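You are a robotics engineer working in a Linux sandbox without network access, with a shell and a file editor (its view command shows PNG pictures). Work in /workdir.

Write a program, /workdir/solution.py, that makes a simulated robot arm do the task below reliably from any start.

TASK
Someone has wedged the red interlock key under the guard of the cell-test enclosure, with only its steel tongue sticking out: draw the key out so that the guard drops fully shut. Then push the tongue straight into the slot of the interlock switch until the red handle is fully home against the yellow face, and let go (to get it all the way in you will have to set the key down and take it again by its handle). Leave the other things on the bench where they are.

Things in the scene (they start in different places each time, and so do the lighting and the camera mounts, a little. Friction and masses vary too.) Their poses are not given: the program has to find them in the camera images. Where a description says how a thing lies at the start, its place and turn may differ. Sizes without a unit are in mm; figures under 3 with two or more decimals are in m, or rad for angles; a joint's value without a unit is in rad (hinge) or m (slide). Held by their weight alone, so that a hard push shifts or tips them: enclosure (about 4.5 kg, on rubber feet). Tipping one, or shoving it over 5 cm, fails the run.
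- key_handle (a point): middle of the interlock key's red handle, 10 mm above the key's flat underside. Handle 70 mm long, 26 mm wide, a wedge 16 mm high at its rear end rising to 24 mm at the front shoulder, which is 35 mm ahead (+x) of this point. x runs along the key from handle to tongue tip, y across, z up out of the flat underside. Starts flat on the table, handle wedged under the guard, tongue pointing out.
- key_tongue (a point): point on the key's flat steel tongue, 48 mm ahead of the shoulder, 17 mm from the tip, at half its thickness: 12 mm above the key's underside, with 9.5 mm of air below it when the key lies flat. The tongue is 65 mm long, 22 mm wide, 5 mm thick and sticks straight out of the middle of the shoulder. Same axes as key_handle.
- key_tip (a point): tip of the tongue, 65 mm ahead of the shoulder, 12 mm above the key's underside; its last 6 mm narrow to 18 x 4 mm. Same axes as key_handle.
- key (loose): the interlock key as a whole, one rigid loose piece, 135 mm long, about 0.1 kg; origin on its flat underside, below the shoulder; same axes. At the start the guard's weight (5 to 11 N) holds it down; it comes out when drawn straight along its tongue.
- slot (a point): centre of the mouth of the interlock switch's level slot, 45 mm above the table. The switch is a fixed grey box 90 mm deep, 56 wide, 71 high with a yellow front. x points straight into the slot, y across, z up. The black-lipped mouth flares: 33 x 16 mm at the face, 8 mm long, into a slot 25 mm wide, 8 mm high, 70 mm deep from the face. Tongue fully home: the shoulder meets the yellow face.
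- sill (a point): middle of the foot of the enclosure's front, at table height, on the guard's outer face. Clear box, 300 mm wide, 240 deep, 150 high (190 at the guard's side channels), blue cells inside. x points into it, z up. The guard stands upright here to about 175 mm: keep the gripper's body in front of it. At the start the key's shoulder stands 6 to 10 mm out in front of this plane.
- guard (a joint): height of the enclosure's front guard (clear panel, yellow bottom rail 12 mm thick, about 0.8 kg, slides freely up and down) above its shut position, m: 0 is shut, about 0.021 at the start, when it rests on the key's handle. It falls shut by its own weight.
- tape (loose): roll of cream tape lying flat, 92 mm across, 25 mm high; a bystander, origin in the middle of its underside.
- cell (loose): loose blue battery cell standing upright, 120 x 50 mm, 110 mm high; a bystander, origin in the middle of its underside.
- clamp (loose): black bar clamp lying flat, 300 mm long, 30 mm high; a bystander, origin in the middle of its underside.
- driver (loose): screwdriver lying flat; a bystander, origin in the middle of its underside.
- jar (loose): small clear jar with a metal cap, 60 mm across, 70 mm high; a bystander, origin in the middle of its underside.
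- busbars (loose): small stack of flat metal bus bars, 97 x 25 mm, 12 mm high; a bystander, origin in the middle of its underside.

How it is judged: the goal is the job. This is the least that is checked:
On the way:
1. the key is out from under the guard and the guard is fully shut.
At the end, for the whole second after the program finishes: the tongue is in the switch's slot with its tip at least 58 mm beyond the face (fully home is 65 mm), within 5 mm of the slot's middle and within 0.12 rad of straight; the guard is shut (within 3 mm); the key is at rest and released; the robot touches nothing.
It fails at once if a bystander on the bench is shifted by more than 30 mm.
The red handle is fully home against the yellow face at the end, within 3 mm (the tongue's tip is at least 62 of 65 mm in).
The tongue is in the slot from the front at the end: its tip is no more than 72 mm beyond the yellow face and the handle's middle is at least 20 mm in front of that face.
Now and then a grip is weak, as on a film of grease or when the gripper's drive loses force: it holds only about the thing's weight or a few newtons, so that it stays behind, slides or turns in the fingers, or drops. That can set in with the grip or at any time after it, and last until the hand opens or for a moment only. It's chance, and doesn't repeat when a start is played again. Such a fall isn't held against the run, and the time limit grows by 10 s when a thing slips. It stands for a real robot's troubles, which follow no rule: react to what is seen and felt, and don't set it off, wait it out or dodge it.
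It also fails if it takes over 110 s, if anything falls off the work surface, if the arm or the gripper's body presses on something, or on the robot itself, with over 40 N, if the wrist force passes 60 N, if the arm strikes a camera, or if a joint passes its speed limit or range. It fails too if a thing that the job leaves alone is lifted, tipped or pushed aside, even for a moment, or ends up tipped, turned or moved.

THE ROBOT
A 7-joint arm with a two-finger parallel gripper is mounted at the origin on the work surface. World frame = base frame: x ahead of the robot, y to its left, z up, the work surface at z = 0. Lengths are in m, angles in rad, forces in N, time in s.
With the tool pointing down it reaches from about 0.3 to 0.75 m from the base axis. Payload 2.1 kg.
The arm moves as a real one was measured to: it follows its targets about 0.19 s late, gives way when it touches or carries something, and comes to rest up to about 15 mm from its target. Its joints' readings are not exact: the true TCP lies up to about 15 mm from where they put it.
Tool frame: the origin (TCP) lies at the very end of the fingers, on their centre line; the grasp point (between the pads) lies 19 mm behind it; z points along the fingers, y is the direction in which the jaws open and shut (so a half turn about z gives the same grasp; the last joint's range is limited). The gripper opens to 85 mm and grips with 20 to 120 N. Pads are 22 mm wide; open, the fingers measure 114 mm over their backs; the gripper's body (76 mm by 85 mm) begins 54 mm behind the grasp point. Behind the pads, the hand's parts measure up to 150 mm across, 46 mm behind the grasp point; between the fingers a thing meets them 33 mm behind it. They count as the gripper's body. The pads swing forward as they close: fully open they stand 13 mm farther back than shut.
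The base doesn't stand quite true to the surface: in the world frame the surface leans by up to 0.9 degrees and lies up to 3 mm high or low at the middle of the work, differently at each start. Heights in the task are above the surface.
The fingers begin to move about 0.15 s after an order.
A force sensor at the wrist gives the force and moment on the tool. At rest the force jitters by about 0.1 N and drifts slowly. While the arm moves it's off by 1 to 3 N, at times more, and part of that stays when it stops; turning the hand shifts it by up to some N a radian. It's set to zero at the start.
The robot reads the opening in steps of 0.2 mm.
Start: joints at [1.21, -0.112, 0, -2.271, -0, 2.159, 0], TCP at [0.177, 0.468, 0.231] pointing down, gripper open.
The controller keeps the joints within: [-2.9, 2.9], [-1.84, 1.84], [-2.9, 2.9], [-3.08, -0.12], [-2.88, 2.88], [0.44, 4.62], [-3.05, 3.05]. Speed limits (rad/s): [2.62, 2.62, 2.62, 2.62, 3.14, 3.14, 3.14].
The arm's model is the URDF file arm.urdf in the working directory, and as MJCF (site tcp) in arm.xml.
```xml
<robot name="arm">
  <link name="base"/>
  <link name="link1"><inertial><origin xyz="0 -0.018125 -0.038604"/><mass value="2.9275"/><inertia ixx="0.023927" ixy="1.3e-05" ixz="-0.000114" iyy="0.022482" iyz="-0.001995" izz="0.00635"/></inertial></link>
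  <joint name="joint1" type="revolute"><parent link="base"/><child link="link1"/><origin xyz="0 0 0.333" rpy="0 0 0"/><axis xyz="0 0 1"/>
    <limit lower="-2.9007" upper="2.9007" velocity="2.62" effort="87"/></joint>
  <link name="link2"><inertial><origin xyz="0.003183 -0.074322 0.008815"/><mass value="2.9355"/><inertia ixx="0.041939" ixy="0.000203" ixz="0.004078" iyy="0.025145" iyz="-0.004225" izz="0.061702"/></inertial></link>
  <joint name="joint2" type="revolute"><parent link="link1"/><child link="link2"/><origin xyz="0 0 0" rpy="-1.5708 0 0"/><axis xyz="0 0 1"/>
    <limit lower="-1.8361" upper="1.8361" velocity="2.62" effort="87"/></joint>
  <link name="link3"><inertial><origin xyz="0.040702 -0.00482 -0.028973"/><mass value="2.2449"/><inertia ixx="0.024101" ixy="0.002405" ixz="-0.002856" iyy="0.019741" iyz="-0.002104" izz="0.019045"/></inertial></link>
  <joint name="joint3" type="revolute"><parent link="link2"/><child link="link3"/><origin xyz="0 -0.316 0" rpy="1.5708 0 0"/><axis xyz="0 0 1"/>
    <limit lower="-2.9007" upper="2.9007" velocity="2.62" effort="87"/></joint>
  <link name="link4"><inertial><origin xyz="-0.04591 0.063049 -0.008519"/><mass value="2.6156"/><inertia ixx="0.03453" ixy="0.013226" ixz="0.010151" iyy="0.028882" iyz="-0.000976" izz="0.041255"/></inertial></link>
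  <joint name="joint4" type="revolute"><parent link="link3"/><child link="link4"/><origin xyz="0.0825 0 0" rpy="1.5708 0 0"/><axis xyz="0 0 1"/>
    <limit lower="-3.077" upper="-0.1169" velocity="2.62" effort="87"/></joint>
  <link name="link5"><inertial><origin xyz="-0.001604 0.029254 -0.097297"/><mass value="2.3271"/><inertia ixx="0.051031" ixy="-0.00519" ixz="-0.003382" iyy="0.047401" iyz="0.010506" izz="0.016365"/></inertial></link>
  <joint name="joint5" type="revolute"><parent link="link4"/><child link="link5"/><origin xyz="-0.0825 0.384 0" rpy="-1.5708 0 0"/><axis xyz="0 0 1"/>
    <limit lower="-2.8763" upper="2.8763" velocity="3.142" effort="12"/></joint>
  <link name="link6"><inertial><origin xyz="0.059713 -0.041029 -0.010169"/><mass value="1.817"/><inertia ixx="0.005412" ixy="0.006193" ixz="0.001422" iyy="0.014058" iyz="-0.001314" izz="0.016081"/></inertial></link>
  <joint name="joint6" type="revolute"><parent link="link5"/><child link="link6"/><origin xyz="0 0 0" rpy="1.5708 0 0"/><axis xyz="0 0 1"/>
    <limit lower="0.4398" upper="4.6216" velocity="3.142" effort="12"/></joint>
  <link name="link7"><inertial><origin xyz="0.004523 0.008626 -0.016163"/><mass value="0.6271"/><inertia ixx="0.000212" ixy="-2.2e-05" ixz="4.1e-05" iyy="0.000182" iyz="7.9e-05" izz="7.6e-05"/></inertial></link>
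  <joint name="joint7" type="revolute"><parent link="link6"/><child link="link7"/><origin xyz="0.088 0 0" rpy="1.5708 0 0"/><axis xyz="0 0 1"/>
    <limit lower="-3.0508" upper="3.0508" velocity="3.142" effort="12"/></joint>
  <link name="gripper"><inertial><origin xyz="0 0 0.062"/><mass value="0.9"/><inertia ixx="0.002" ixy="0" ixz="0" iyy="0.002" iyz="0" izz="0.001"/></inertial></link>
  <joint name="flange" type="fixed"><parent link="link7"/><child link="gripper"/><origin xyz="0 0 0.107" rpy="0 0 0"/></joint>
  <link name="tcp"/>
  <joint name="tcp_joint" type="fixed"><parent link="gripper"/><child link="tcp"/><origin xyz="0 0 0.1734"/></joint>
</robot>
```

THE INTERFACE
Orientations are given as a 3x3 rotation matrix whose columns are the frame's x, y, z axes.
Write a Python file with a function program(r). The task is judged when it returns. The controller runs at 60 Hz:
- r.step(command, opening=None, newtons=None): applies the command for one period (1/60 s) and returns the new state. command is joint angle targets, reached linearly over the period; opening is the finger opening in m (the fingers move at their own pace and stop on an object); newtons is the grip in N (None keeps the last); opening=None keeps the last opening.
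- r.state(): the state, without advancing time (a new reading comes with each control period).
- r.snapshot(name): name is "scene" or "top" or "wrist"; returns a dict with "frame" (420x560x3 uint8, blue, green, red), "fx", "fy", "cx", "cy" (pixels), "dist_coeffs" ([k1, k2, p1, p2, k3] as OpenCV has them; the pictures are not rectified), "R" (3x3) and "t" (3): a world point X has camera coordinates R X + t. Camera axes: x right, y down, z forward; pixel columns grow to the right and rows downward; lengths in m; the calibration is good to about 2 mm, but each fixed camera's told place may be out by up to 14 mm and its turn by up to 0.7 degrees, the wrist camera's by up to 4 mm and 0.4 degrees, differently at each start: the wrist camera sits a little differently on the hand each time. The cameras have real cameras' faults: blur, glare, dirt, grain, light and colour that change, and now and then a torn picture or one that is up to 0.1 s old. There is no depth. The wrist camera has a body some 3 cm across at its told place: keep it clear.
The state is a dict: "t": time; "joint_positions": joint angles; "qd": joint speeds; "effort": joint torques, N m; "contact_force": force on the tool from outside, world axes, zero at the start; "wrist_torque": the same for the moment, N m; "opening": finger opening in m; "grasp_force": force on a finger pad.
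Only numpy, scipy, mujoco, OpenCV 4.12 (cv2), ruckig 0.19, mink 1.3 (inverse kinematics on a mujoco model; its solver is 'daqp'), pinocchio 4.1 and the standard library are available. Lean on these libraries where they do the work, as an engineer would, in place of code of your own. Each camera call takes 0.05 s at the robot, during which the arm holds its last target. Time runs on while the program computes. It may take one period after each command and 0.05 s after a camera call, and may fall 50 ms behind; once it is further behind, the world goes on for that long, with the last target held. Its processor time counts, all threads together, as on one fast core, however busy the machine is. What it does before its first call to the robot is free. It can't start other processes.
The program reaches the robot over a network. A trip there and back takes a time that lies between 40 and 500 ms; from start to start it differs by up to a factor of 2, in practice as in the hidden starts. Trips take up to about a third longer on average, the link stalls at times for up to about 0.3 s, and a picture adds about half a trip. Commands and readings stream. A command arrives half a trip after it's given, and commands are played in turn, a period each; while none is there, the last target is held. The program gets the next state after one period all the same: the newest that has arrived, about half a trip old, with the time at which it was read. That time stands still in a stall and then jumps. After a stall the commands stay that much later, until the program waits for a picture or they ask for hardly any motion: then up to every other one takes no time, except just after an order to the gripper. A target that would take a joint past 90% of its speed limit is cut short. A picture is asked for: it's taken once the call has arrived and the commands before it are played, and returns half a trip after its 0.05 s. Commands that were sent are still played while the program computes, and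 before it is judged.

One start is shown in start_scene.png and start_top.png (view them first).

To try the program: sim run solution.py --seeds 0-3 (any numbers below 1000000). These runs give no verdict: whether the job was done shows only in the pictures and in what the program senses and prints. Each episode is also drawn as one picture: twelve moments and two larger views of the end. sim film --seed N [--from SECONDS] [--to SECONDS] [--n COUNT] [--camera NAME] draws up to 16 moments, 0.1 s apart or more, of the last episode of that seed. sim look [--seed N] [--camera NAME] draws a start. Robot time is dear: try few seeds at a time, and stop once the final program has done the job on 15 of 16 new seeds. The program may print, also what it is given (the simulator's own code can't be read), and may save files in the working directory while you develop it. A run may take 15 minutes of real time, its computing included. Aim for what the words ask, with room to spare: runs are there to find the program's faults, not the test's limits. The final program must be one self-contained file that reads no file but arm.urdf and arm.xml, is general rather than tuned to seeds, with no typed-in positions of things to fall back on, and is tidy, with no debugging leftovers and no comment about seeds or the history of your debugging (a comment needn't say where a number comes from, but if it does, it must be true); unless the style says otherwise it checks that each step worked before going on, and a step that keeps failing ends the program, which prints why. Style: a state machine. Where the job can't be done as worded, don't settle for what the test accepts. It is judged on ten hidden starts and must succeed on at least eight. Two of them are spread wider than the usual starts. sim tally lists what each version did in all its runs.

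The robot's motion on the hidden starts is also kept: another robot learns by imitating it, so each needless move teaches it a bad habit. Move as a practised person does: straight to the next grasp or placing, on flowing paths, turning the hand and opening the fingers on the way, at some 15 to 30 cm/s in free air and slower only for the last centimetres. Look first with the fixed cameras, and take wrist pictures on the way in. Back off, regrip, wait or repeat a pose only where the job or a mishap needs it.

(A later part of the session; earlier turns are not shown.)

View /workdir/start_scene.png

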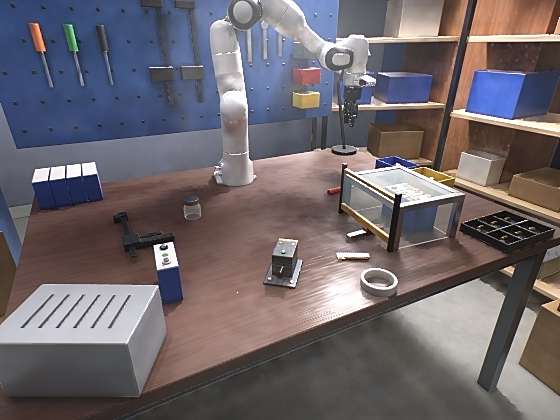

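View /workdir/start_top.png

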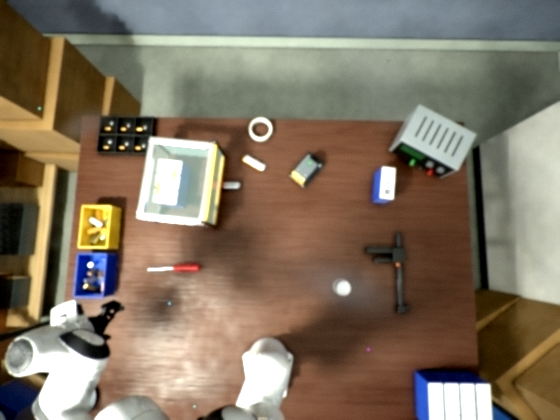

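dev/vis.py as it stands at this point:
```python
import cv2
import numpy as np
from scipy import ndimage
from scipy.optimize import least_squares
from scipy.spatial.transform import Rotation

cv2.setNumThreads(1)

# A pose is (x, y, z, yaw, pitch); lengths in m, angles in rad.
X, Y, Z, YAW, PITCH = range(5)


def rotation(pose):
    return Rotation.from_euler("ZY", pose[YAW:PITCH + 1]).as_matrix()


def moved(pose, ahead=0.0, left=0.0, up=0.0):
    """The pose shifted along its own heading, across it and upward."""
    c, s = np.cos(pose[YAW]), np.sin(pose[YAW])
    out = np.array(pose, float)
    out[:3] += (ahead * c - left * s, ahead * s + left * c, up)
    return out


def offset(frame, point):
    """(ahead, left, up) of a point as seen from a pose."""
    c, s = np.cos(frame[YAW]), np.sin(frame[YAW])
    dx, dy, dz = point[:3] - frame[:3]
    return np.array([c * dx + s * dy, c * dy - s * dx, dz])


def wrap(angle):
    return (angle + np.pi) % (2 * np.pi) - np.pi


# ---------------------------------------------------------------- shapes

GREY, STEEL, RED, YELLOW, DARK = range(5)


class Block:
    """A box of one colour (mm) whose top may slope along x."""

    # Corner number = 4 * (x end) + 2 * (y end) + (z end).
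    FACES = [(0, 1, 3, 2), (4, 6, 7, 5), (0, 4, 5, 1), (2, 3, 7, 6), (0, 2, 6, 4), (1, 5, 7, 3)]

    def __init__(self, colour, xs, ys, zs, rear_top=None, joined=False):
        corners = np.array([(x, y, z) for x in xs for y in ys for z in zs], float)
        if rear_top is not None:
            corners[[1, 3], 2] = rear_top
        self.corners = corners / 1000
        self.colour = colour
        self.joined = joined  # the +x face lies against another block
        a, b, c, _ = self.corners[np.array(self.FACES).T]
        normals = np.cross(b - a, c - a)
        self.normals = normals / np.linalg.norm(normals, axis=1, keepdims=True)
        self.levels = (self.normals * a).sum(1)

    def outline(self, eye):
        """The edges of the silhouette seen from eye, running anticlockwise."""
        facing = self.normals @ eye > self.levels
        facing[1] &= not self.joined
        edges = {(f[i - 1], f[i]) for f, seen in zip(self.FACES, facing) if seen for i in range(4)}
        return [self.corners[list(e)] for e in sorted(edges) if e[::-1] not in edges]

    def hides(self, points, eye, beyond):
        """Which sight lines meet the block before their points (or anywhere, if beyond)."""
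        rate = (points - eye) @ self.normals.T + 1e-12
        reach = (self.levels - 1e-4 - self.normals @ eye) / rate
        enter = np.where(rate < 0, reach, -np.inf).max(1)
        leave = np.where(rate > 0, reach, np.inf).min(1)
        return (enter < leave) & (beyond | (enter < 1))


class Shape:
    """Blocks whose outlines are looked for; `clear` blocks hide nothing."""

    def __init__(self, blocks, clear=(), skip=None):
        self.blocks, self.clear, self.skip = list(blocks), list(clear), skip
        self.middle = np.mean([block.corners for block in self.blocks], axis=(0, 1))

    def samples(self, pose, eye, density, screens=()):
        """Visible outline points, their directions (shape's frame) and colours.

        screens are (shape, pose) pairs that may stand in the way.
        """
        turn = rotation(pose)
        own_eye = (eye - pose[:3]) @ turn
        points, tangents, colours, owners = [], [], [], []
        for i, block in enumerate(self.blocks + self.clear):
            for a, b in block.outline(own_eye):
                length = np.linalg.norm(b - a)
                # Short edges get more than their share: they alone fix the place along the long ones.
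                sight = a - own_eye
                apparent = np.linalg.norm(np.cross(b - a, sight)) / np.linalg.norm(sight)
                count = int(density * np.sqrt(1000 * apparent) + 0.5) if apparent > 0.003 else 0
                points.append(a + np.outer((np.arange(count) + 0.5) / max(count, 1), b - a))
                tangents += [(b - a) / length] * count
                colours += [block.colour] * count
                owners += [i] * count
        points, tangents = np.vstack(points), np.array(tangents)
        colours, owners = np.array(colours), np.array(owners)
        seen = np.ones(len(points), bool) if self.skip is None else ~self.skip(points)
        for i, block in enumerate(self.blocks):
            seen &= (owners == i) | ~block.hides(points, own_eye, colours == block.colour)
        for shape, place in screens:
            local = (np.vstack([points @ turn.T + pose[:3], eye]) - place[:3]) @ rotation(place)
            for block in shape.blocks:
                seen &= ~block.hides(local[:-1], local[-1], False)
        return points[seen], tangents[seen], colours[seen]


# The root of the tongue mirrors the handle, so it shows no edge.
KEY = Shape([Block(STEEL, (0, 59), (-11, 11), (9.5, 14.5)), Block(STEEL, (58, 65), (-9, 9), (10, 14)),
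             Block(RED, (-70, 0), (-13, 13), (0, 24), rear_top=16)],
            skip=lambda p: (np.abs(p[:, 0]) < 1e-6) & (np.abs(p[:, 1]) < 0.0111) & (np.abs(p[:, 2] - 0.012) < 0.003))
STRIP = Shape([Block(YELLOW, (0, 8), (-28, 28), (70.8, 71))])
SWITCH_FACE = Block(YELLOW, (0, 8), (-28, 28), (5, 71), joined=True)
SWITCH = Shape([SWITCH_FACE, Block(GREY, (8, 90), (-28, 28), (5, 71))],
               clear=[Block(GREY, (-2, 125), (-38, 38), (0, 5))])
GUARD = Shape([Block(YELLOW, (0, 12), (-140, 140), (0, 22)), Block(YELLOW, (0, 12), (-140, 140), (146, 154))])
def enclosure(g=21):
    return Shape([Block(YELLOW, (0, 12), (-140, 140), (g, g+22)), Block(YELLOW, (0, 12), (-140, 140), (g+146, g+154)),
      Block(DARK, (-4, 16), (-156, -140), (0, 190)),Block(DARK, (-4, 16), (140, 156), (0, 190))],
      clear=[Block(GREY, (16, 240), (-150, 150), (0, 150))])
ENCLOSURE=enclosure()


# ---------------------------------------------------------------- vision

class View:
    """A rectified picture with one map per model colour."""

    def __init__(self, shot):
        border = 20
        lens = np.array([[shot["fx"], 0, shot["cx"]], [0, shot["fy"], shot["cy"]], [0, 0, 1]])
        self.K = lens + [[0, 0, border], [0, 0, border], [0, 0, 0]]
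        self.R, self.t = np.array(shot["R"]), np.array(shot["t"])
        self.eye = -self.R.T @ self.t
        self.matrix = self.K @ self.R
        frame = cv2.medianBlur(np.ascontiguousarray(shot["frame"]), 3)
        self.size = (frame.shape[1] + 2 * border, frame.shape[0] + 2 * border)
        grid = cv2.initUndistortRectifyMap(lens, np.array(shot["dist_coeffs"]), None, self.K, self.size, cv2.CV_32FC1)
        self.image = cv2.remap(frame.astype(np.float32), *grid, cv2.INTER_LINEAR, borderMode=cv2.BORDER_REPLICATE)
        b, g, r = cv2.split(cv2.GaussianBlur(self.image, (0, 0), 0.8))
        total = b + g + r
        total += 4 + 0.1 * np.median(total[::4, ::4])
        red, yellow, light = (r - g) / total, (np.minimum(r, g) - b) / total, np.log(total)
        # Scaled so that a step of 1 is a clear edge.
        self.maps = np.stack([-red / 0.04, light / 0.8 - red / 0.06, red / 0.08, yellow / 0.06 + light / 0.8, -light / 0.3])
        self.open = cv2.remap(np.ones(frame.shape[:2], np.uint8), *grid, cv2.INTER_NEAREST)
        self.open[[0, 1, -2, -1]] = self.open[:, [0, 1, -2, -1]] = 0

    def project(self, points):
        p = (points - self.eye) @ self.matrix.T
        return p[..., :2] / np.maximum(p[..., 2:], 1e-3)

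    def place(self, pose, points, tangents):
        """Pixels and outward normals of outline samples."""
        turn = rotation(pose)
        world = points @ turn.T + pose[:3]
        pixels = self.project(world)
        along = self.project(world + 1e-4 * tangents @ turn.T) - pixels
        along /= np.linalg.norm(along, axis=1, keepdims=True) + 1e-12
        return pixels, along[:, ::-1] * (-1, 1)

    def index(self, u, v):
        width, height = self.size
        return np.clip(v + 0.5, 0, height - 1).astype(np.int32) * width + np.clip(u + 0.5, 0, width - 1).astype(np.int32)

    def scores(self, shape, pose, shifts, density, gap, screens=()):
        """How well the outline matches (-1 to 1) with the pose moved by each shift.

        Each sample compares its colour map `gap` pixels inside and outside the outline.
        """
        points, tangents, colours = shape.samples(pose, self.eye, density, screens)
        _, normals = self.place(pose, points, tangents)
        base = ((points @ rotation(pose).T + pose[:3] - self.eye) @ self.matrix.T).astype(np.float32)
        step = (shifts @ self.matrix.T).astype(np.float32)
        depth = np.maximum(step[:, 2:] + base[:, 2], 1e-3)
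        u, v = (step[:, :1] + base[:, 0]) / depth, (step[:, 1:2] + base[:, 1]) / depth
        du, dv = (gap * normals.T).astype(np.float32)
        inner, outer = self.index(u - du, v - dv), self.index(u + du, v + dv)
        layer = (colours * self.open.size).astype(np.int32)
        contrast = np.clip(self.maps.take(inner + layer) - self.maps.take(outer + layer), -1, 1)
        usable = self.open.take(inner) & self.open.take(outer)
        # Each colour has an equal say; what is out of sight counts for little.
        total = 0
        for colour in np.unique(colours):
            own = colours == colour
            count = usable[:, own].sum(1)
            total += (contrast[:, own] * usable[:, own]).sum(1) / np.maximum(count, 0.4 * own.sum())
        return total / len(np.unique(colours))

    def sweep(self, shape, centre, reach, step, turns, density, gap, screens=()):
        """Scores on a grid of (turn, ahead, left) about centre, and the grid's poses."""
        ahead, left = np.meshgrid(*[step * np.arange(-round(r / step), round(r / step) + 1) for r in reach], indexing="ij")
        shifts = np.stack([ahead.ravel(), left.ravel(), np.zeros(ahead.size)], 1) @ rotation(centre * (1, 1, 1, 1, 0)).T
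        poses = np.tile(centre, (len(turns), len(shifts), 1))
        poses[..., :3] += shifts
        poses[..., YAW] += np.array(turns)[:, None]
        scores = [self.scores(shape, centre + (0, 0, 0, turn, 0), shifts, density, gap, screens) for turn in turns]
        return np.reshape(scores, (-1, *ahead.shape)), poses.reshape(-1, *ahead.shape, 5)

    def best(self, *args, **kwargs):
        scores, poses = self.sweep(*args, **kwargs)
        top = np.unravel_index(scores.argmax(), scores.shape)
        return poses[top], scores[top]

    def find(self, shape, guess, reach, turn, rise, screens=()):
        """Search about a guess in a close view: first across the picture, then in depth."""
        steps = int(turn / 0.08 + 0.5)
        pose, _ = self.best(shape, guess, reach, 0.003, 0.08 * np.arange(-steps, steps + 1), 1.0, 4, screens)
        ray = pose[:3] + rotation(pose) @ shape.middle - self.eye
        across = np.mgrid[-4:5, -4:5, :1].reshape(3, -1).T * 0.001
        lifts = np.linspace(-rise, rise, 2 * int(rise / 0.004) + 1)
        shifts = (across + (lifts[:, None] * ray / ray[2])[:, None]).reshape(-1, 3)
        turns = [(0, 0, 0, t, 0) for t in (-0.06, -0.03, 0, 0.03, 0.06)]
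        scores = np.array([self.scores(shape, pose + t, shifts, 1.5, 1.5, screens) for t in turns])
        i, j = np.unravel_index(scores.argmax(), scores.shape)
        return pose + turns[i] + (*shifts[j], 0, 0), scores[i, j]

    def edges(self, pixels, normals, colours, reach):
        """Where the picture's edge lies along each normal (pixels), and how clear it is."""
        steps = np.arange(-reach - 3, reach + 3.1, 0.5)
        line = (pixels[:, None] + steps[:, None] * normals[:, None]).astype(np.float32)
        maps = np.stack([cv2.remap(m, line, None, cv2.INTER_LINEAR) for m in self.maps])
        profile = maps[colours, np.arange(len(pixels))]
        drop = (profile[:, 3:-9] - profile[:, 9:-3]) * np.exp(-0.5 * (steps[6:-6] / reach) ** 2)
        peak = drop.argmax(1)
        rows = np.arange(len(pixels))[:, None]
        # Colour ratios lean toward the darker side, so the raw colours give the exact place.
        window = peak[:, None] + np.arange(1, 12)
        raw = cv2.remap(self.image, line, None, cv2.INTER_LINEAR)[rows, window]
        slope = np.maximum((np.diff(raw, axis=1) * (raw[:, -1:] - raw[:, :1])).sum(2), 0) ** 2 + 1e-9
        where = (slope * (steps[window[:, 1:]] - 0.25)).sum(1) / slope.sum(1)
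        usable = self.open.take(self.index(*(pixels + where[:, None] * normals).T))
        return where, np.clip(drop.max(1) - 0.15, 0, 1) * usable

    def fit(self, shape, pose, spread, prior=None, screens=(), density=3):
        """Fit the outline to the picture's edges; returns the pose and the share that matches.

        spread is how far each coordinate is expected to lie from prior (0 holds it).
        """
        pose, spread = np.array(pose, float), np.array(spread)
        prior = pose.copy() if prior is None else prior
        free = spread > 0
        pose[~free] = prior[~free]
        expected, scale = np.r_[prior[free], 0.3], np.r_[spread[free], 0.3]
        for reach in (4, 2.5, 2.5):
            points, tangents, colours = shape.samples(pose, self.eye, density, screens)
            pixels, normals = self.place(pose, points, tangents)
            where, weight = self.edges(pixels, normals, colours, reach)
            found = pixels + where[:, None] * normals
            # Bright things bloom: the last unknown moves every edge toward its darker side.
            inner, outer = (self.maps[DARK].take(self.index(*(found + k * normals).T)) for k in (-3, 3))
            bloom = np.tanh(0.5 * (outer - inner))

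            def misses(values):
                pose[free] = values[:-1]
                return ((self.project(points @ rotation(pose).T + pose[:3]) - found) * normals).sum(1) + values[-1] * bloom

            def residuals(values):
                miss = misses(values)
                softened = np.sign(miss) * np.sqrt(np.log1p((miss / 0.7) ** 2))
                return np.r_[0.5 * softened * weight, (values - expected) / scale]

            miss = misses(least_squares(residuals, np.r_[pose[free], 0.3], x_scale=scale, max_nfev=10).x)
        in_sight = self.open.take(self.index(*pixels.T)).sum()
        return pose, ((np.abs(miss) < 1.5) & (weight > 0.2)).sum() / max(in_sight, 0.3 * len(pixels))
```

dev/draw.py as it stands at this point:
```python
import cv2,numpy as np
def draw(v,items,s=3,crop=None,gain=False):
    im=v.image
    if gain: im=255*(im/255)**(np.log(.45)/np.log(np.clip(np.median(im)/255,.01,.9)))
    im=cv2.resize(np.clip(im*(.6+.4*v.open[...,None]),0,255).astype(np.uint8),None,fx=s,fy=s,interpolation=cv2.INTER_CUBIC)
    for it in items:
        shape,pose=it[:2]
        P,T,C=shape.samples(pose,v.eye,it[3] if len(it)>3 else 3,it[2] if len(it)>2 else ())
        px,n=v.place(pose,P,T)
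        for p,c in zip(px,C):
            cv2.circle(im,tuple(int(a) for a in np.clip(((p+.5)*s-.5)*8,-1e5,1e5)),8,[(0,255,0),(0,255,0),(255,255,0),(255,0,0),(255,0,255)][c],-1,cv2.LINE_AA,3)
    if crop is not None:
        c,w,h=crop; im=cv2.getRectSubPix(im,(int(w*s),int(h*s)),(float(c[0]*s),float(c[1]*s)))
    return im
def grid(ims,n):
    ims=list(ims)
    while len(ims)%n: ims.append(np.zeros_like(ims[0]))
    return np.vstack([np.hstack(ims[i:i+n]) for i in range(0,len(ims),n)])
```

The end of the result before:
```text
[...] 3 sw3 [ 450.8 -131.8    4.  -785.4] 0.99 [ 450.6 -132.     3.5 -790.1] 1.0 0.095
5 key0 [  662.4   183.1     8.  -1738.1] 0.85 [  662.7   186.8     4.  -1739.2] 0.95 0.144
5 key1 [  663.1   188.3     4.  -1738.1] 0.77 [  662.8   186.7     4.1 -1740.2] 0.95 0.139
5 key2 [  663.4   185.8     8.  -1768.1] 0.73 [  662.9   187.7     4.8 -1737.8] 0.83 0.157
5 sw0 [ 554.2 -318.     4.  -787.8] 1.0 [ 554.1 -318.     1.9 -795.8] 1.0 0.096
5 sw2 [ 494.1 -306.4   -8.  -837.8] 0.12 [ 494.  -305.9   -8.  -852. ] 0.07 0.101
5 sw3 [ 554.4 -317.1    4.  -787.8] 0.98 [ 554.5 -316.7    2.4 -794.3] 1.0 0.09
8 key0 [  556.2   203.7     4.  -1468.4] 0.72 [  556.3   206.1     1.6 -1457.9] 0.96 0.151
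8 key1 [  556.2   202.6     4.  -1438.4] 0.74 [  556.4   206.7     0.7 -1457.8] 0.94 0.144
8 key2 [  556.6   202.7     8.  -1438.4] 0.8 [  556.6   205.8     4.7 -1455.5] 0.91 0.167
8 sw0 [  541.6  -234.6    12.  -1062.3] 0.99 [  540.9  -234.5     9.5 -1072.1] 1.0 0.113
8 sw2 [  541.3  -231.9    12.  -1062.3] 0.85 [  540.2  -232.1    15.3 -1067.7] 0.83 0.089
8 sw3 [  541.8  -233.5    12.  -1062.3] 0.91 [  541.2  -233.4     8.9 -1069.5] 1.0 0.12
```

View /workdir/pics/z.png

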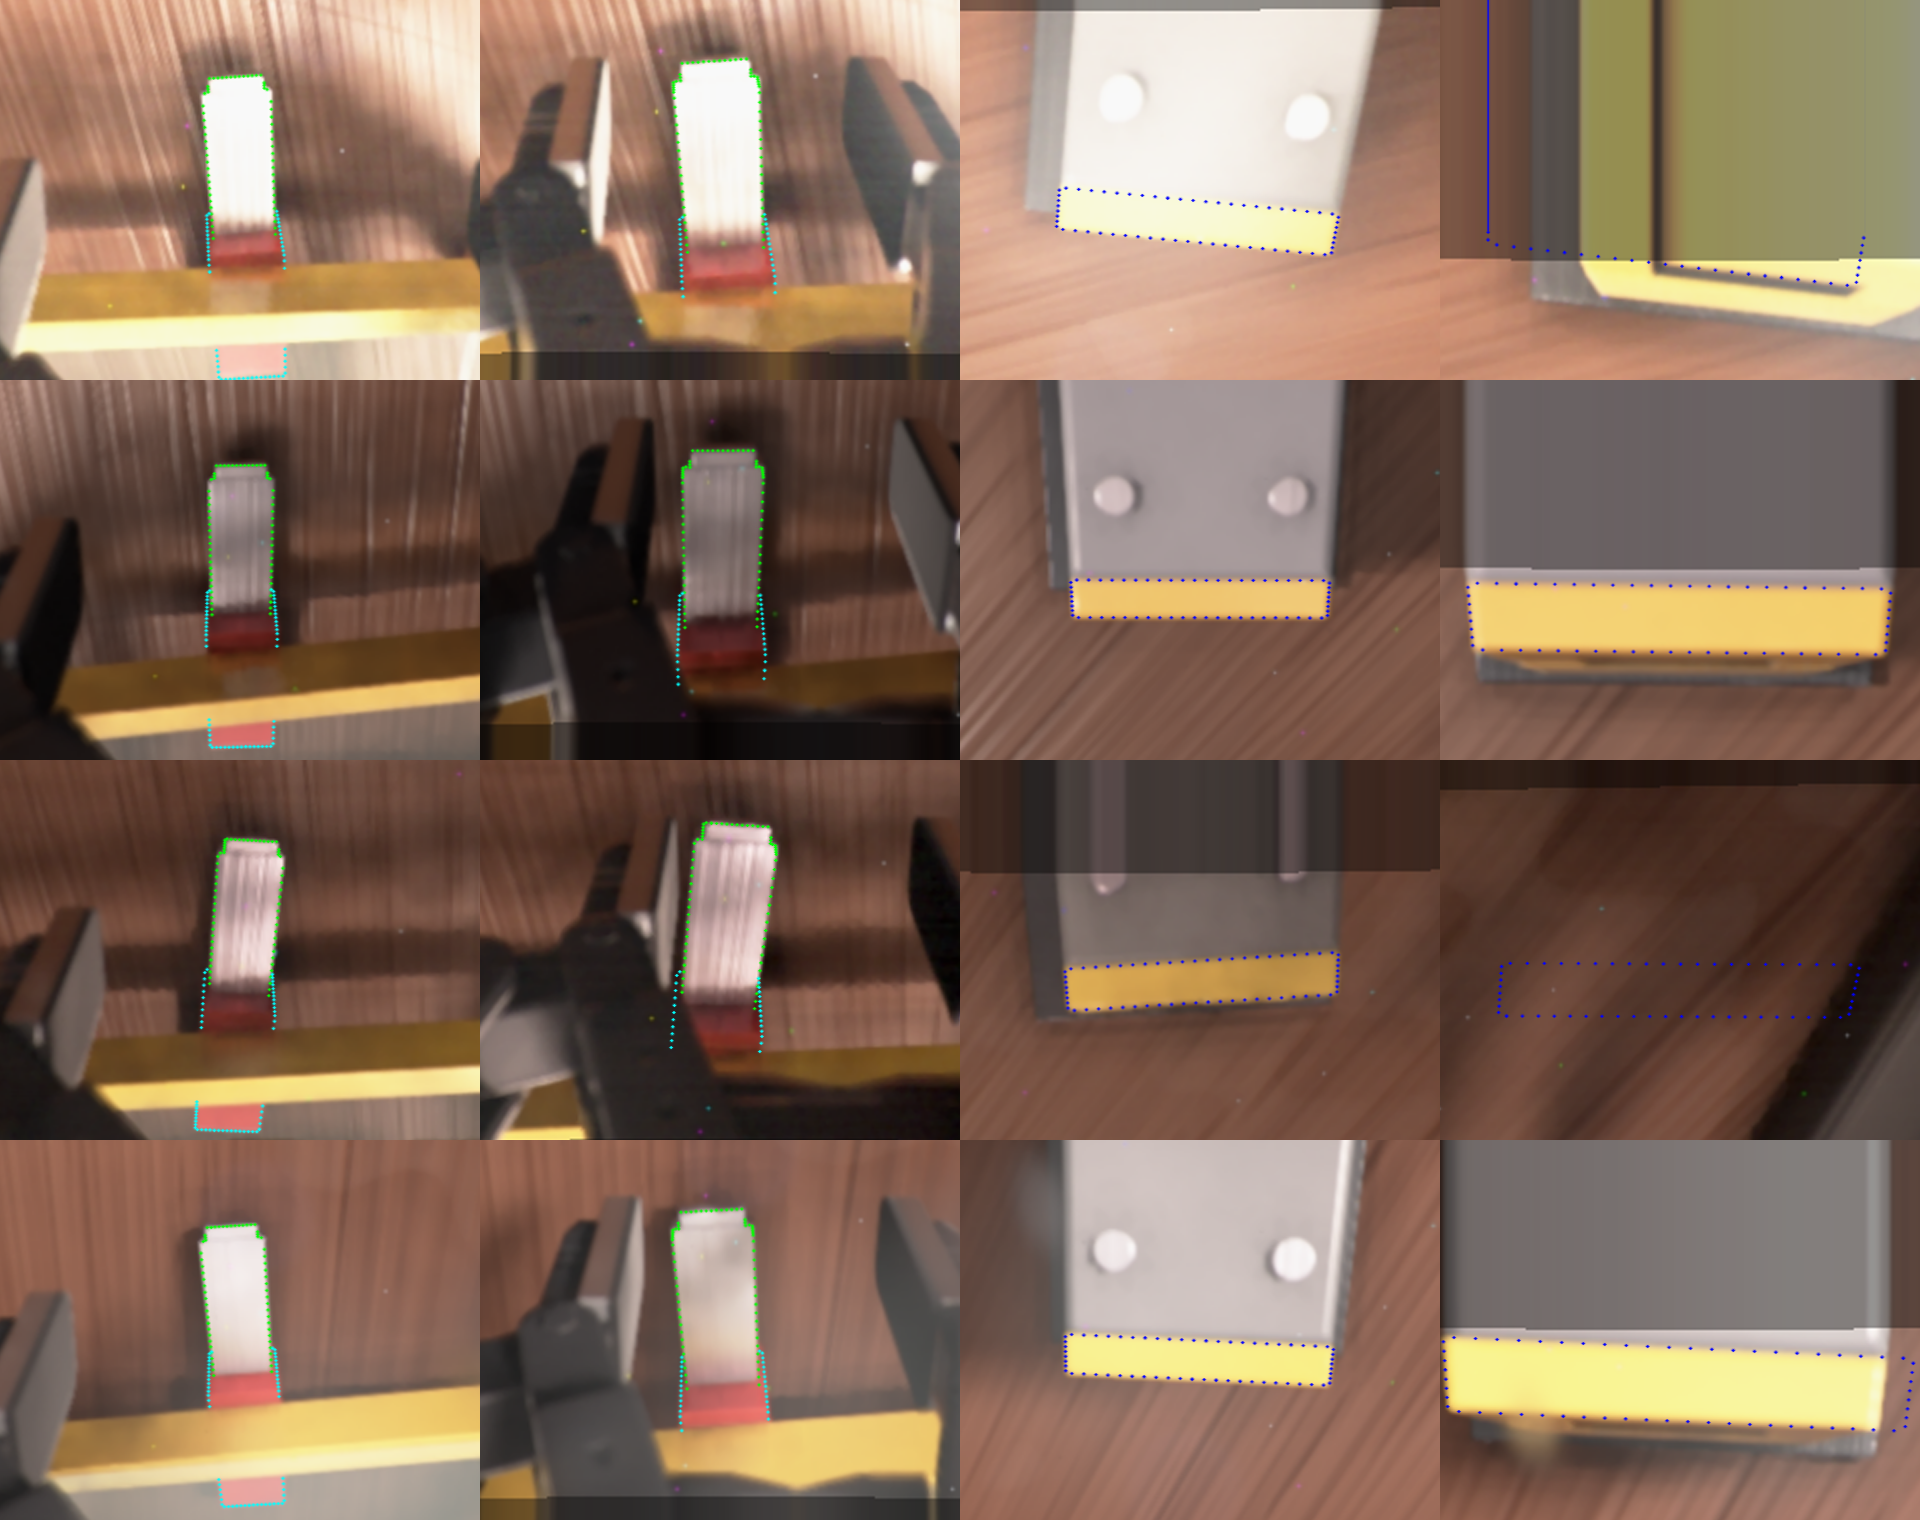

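```bash
cd /workdir; cat > dev/t2.py <<'E'
import sys,pickle,glob,time;sys.path.insert(0,'dev')
from vis import *;from draw import *
np.set_printoptions(precision=0,suppress=True,linewidth=170)
ims=[]
for i,f in enumerate(sorted(glob.glob('data/start*'))):
    d=pickle.load(open(f,'rb'))
    for cam in('top','scene'):
        t=time.time();v=View(d[cam])
        e,se=v.best(ENCLOSURE,np.array([.55,.2,0,np.pi/2,0]),(.25,.25),.01,np.arange(-.5,.51,.07),.4,2.5)
        e,qe=v.fit(ENCLOSURE,e,(.02,.02,0,.1,0),density=1.5)
        s,ss=v.best(SWITCH,np.array([.55,-.2,0,0,0]),(.25,.3),.008,np.arange(-1.8,.61,.15),.6,2)
        s,qs=v.fit(SWITCH,s,(.02,.02,0,.2,0),density=1.5)
        print(i,cam,e*1e3,'%.2f %.2f'%(se,qe),s*1e3,'%.2f %.2f'%(ss,qs),round(time.time()-t,2))
        if i in(1,4,7):ims.append(draw(v,[(ENCLOSURE,e,(),1.5),(SWITCH,s,(),1.5)],4,((v.project(moved(e,.1)[:3])+v.project(s[:3]))/2+(8 if cam=='scene' else -15,-10),250,140)))
cv2.imwrite('pics/z.png',grid(ims,2))
E
python dev/t2.py
```

View /workdir/pics/z.png

```text
0 top [ 586.  137.    0. 1415.    0.] 0.65 0.67 [ 525. -301.    0. -798.    0.] 0.92 0.77 0.93
0 scene [ 560.  150.    0. 1394.    0.] 0.83 0.66 [ 523. -291.    0. -820.    0.] 0.59 0.71 0.83
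1 top [ 641.  138.    0. 1746.    0.] 0.57 0.59 [ 570.  -99.    0. -966.    0.] 0.87 0.92 0.8
1 scene [ 667.  108.    0. 1704.    0.] 0.54 0.46 [ 588. -121.    0. -935.    0.] 0.34 0.56 0.84
2 top [ 541.  264.    0. 1431.    0.] 0.55 0.43 [ 632. -300.    0. -371.    0.] 0.89 0.81 0.78
2 scene [ 477.  309.    0. 1379.    0.] 0.47 0.49 [ 596. -291.    0. -425.    0.] 0.45 0.49 0.73
3 top [ 525.  224.    0. 1624.    0.] 0.58 0.53 [ 447. -145.    0. -822.    0.] 0.89 0.83 0.79
3 scene [ 526.  218.    0. 1622.    0.] 0.69 0.53 [ 462. -138.    0. -820.    0.] 0.50 0.72 0.89
4 top [ 539.  111.    0. 1404.    0.] 0.66 0.67 [ 678.  -80.    0. -908.    0.] 0.88 0.85 0.81
4 scene [ 506.  123.    0. 1393.    0.] 0.87 0.80 [ 662.  -71.    0. -924.    0.] 0.40 0.49 0.83
5 top [ 650.  197.    0. 1481.    0.] 0.61 0.65 [ 542. -311.    0. -801.    0.] 0.92 0.81 0.77
5 scene [ 636.  192.    0. 1525.    0.] 0.73 0.58 [ 539. -316.    0. -794.    0.] 0.52 0.61 0.78
6 top [ 496.  241.    0. 1527.    0.] 0.77 0.83 [  438.  -193.     0. -1293.     0.] 0.87 0.79 0.81
6 scene [ 483.  251.    0. 1521.    0.] 0.82 0.75 [  433.  -179.     0. -1328.     0.] 0.27 0.34 0.78
7 top [ 572.  201.    0. 1472.    0.] 0.69 0.59 [  545.  -200.     0. -1017.     0.] 0.93 0.80 0.74
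7 scene [ 539.  238.    0. 1441.    0.] 0.78 0.74 [  533.  -178.     0. -1121.     0.] 0.69 0.63 0.83
8 top [ 541.  200.    0. 1689.    0.] 0.74 0.77 [  535.  -252.     0. -1063.     0.] 0.90 0.75 0.73
8 scene [ 587.  179.    0. 1616.    0.] 0.69 0.52 [  561.  -241.     0. -1057.     0.] 0.59 0.55 0.84
9 top [ 551.  187.    0. 1669.    0.] 0.51 0.40 [  542.  -271.     0. -1324.     0.] 0.72 0.68 0.85
9 scene [ 518.  198.    0. 1705.    0.] 0.74 0.66 [  522.  -276.     0. -1253.     0.] 0.68 0.68 0.78
10 top [ 570.  146.    0. 1438.    0.] 0.57 0.44 [ 569. -150.    0. -680.    0.] 0.89 0.86 0.73
10 scene [ 566.  179.    0. 1417.    0.] 0.70 0.56 [ 571. -134.    0. -685.    0.] 0.40 0.62 0.72
11 top [ 592.  217.    0. 1401.    0.] 0.38 0.38 [ 564. -399.    0. -892.    0.] 0.29 0.37 0.68
11 scene [ 605.  217.    0. 1393.    0.] 0.74 0.60 [  625.  -369.     0. -1396.     0.] 0.36 0.31 0.73
```

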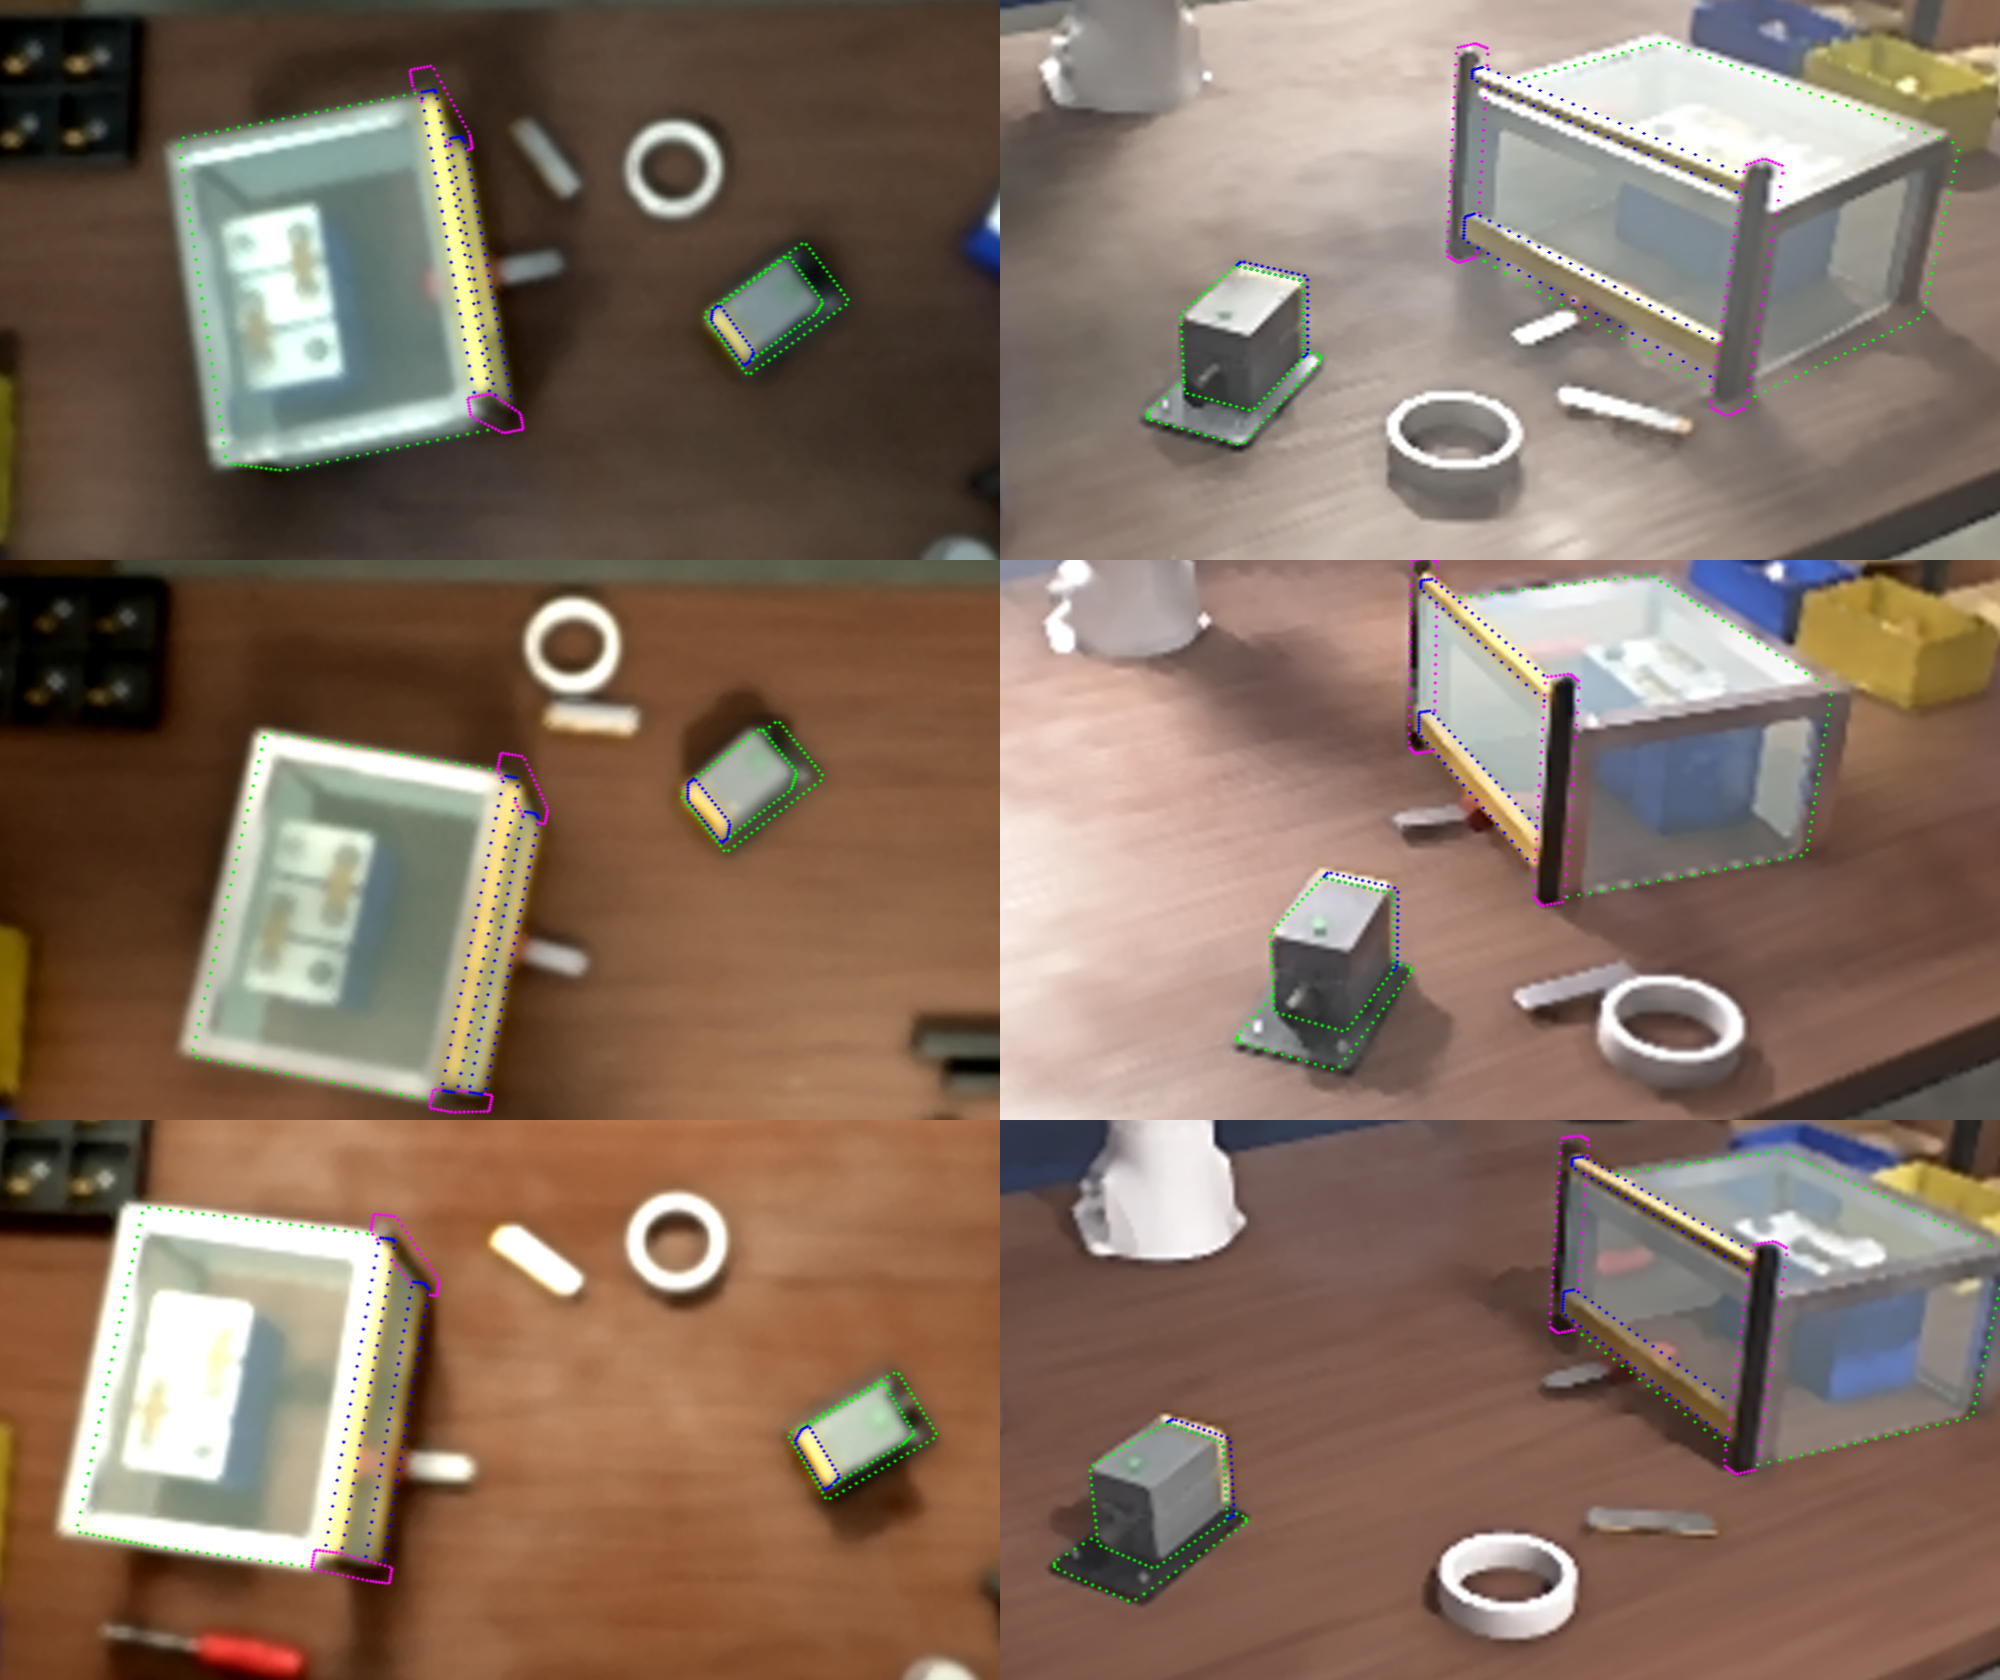

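```bash
cd /workdir; python - <<'E'
s=open('dev/vis.py').read()
s=s.replace("GREY, STEEL, RED, YELLOW, DARK = range(5)","GREY, STEEL, RED, YELLOW, GREEN, DARK = range(6)")
a=s.index("        frame = cv2.medianBlur");b=s.index("    def project")
s=s[:a]+'''        ring = np.array([[1, 1, 1], [1, 0, 1], [1, 1, 1]], np.uint8)
        frame = np.ascontiguousarray(shot["frame"])
        frame = np.clip(frame, cv2.erode(frame, ring), cv2.dilate(frame, ring))  # stuck pixels
        size = (frame.shape[1] + 2 * border, frame.shape[0] + 2 * border)
        grid = cv2.initUndistortRectifyMap(lens, np.array(shot["dist_coeffs"]), None, self.K, size, cv2.CV_32FC1)
        self.image = cv2.remap(frame.astype(np.float32), *grid, cv2.INTER_LINEAR, borderMode=cv2.BORDER_REPLICATE)
        self.open = cv2.remap(np.ones(frame.shape[:2], np.uint8), *grid, cv2.INTER_NEAREST)
        b, g, r = cv2.split(cv2.GaussianBlur(self.image, (0, 0), 0.8))
        total = b + g + r
        bench = np.s_[size[1] // 3:2 * size[1] // 3:3, size[0] // 4:3 * size[0] // 4:3]
        total += 4 + 0.1 * np.median(total[bench])
        red, yellow, green = (r - g) / total, (np.minimum(r, g) - b) / total, (g - np.maximum(r, b)) / total
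        # Scaled so that a step of 1 is a clear edge, also in a washed-out picture.
        vivid = np.float32(np.clip(np.median(red[bench]) / 0.11, 0.35, 1))
        red, yellow, green, light = red / vivid, yellow / vivid, green / vivid, np.log(total) / vivid
        self.maps = np.stack([-red / 0.04, light / 0.8 - red / 0.06, red / 0.08,
                              yellow / 0.06 + light / 0.8, green / 0.04, -light / 0.3])
        self.yellow = yellow

'''+s[b:]
a=s.index("    def index");b=s.index("    def sweep")
s=s[:a]+'''    @staticmethod
    def lookup(layer, pixels):
        return cv2.remap(layer, pixels[None].astype(np.float32), None, cv2.INTER_NEAREST)[0]

    def scores(self, shape, pose, shifts, density, gap, screens=()):
        """How well the outline matches (-1 to 1) with the pose moved by each shift.

        Each sample compares its colour map `gap` pixels inside and outside the outline.
        """
        points, tangents, colours = shape.samples(pose, self.eye, density, screens)
        _, normals = self.place(pose, points, tangents)
        base = ((points @ rotation(pose).T + pose[:3] - self.eye) @ self.matrix.T).astype(np.float32)
        step = (shifts @ self.matrix.T).astype(np.float32)
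        total = np.zeros(len(shifts))
        for colour, say in shape.say.items():
            own = colours == colour
            if not own.any():
                continue
            depth = base[own, 2:] + step[:, 2]
            u, v = (base[own, :1] + step[:, 0]) / depth, (base[own, 1:2] + step[:, 1]) / depth
            du, dv = (gap * normals[own].T[..., None]).astype(np.float32)
            inner, outer = (cv2.remap(self.maps[colour], u + k * du, v + k * dv, cv2.INTER_NEAREST) for k in (-1, 1))
            usable = cv2.remap(self.open, u, v, cv2.INTER_NEAREST)
            contrast = np.clip(inner - outer, -1, 1) * usable
            total += say * contrast.sum(0) / np.maximum(usable.sum(0), 0.5 * own.sum())
        return total / sum(shape.say.values())

'''+s[b:]
s=s.replace("self.open.take(self.index(*(pixels + where[:, None] * normals).T))","self.lookup(self.open, pixels + where[:, None] * normals)")
s=s.replace("self.maps[DARK].take(self.index(*(found + k * normals).T))","self.lookup(self.maps[DARK], found + k * normals)")
s=s.replace("self.open.take(self.index(*pixels.T))","self.lookup(self.open, pixels)")
s=s.replace("def __init__(self, blocks, clear=(), skip=None):","def __init__(self, blocks, say, clear=(), skip=None):")
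s=s.replace("        self.middle =","        self.say = say\n        self.middle =")
s=s.replace("rear_top=16)],\n","rear_top=16)], {STEEL: 2, RED: 1},\n").replace("(70.8, 71))])","(70.8, 71))], {YELLOW: 1})")
a=s.index("SWITCH_FACE =");b=s.index("# ---------------------------------------------------------------- vision")
s=s[:a]+'''def switch(lx=70,lr=5,bx0=-2,bx1=125,by=38,bz=5):
    return Shape([Block(YELLOW, (0, 8), (-28, 28), (bz, 71), joined=True), Block(GREY, (8, 90), (-28, 28), (bz, 71)),
                Block(GREEN, (lx-lr, lx+lr), (-lr, lr), (71, 74))], {YELLOW: 2, GREY: 2, GREEN: 1},
               clear=[Block(GREY, (bx0, bx1), (-by, by), (0, bz))],skip=lambda p: (np.abs(p[:,2]-bz/1000)<1e-5)&(np.abs(p[:,1])<.0281)&(p[:,0]>.001)&(p[:,0]<.091))
def enclosure(g=21,rh=22,t0=146,t1=154,tx0=0,tx1=12,px0=-4,px1=16,py0=138,py1=150,hx=250,hy=150,hz=150):
    return Shape([Block(YELLOW, (0, 12), (-py0, py0), (g, g+rh)), Block(YELLOW, (tx0, tx1), (-py0, py0), (g+t0, g+t1)),
      Block(DARK, (px0, px1), (-py1, -py0), (0, 190)),Block(DARK, (px0, px1), (py0, py1), (0, 190))],{YELLOW: 3, DARK: 2, GREY: 2},
      clear=[Block(GREY, (px1, hx), (-hy, hy), (0, hz))])
ENCLOSURE=enclosure();SWITCH=switch()


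'''+s[b:]
open('dev/vis.py','w').write(s)
s=open('dev/draw.py').read()
s=s.replace("(255,0,0),(255,0,255)","(255,0,0),(0,0,255),(255,0,255)")
open('dev/draw.py','w').write(s)
E
cat > dev/t3.py <<'E'
import sys,pickle,glob,time,inspect;sys.path.insert(0,'dev')
from vis import *;from draw import *
import vis
D=[pickle.load(open(f,'rb')) for f in sorted(glob.glob('data/start*'))]
for mk,c,tr,g,keep in((enclosure,[.55,.2,0,np.pi/2,0],np.arange(-.5,.51,.07),2.5,(0,3,4,7,8,9,10,11)),(switch,[.55,-.2,0,0,0],np.arange(-1.8,.61,.15),2,(0,3,4,7,8,10))):
    V=[View(D[i][cam]) for i in keep for cam in('scene',)]+[View(D[i]['top']) for i in (1,4,6,8)]
    par={k:v.default for k,v in inspect.signature(mk).parameters.items()}
    P=[v.best(mk(),np.array(c),(.25,.25),.008,tr,.6,g)[0] for v in V]
    def sc(par):
        S=mk(**par);t=0
        for v,p in zip(V,P):
            pts,tan,col=S.samples(p,v.eye,2);px,n=v.place(p,pts,tan);w,k=v.edges(px,n,col,2.5);t+=(k*np.exp(-w**2/2)).mean()
        return t/len(V)
    for it in range(4):
        P=[v.fit(mk(**par),p,(.03,.03,.01,.1,0),density=2)[0] for v,p in zip(V,P)]
        for k in par:
            if k=='g':continue
            vals=[par[k]+d for d in(-4,-2,-1,0,1,2,4)]
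            def tr_(x):
                try:
                    r=sc({**par,k:x});return r if np.isfinite(r) else -1
                except Exception:return -1
            par[k]=max(vals,key=tr_)
        print(par,round(sc(par),3))
    print([round(p[2]*1e3) for p in P])
E
python dev/t3.py 2>&1 | grep -v -i warn
```

```text
  self.normals = normals / np.linalg.norm(normals, axis=1, keepdims=True)
{'g': 21, 'rh': 20, 't0': 144, 't1': 156, 'tx0': 0, 'tx1': 12, 'px0': -2, 'px1': 12, 'py0': 140, 'py1': 151, 'hx': 252, 'hy': 150, 'hz': 150} 0.678
{'g': 21, 'rh': 21, 't0': 145, 't1': 155, 'tx0': 0, 'tx1': 13, 'px0': -2, 'px1': 12, 'py0': 140, 'py1': 151, 'hx': 253, 'hy': 150, 'hz': 150} 0.687
{'g': 21, 'rh': 21, 't0': 145, 't1': 154, 'tx0': 0, 'tx1': 13, 'px0': -2, 'px1': 12, 'py0': 140, 'py1': 151, 'hx': 254, 'hy': 150, 'hz': 150} 0.692
{'g': 21, 'rh': 21, 't0': 144, 't1': 155, 'tx0': 1, 'tx1': 13, 'px0': -2, 'px1': 12, 'py0': 140, 'py1': 151, 'hx': 254, 'hy': 150, 'hz': 151} 0.692
[-9, -36, 6, 6, -31, -6, 3, -15, -17, -9, 2, 8]
{'lx': 74, 'lr': 1, 'bx0': 0, 'bx1': 124, 'by': 40, 'bz': 7} 0.664
{'lx': 70, 'lr': -1, 'bx0': 0, 'bx1': 124, 'by': 40, 'bz': 7} 0.675
{'lx': 66, 'lr': -1, 'bx0': 0, 'bx1': 124, 'by': 39, 'bz': 7} 0.675
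{'lx': 62, 'lr': -1, 'bx0': 0, 'bx1': 124, 'by': 39, 'bz': 8} 0.674
[13, 11, 31, 26, 2, 2, 11, 10, 0, -6]
```

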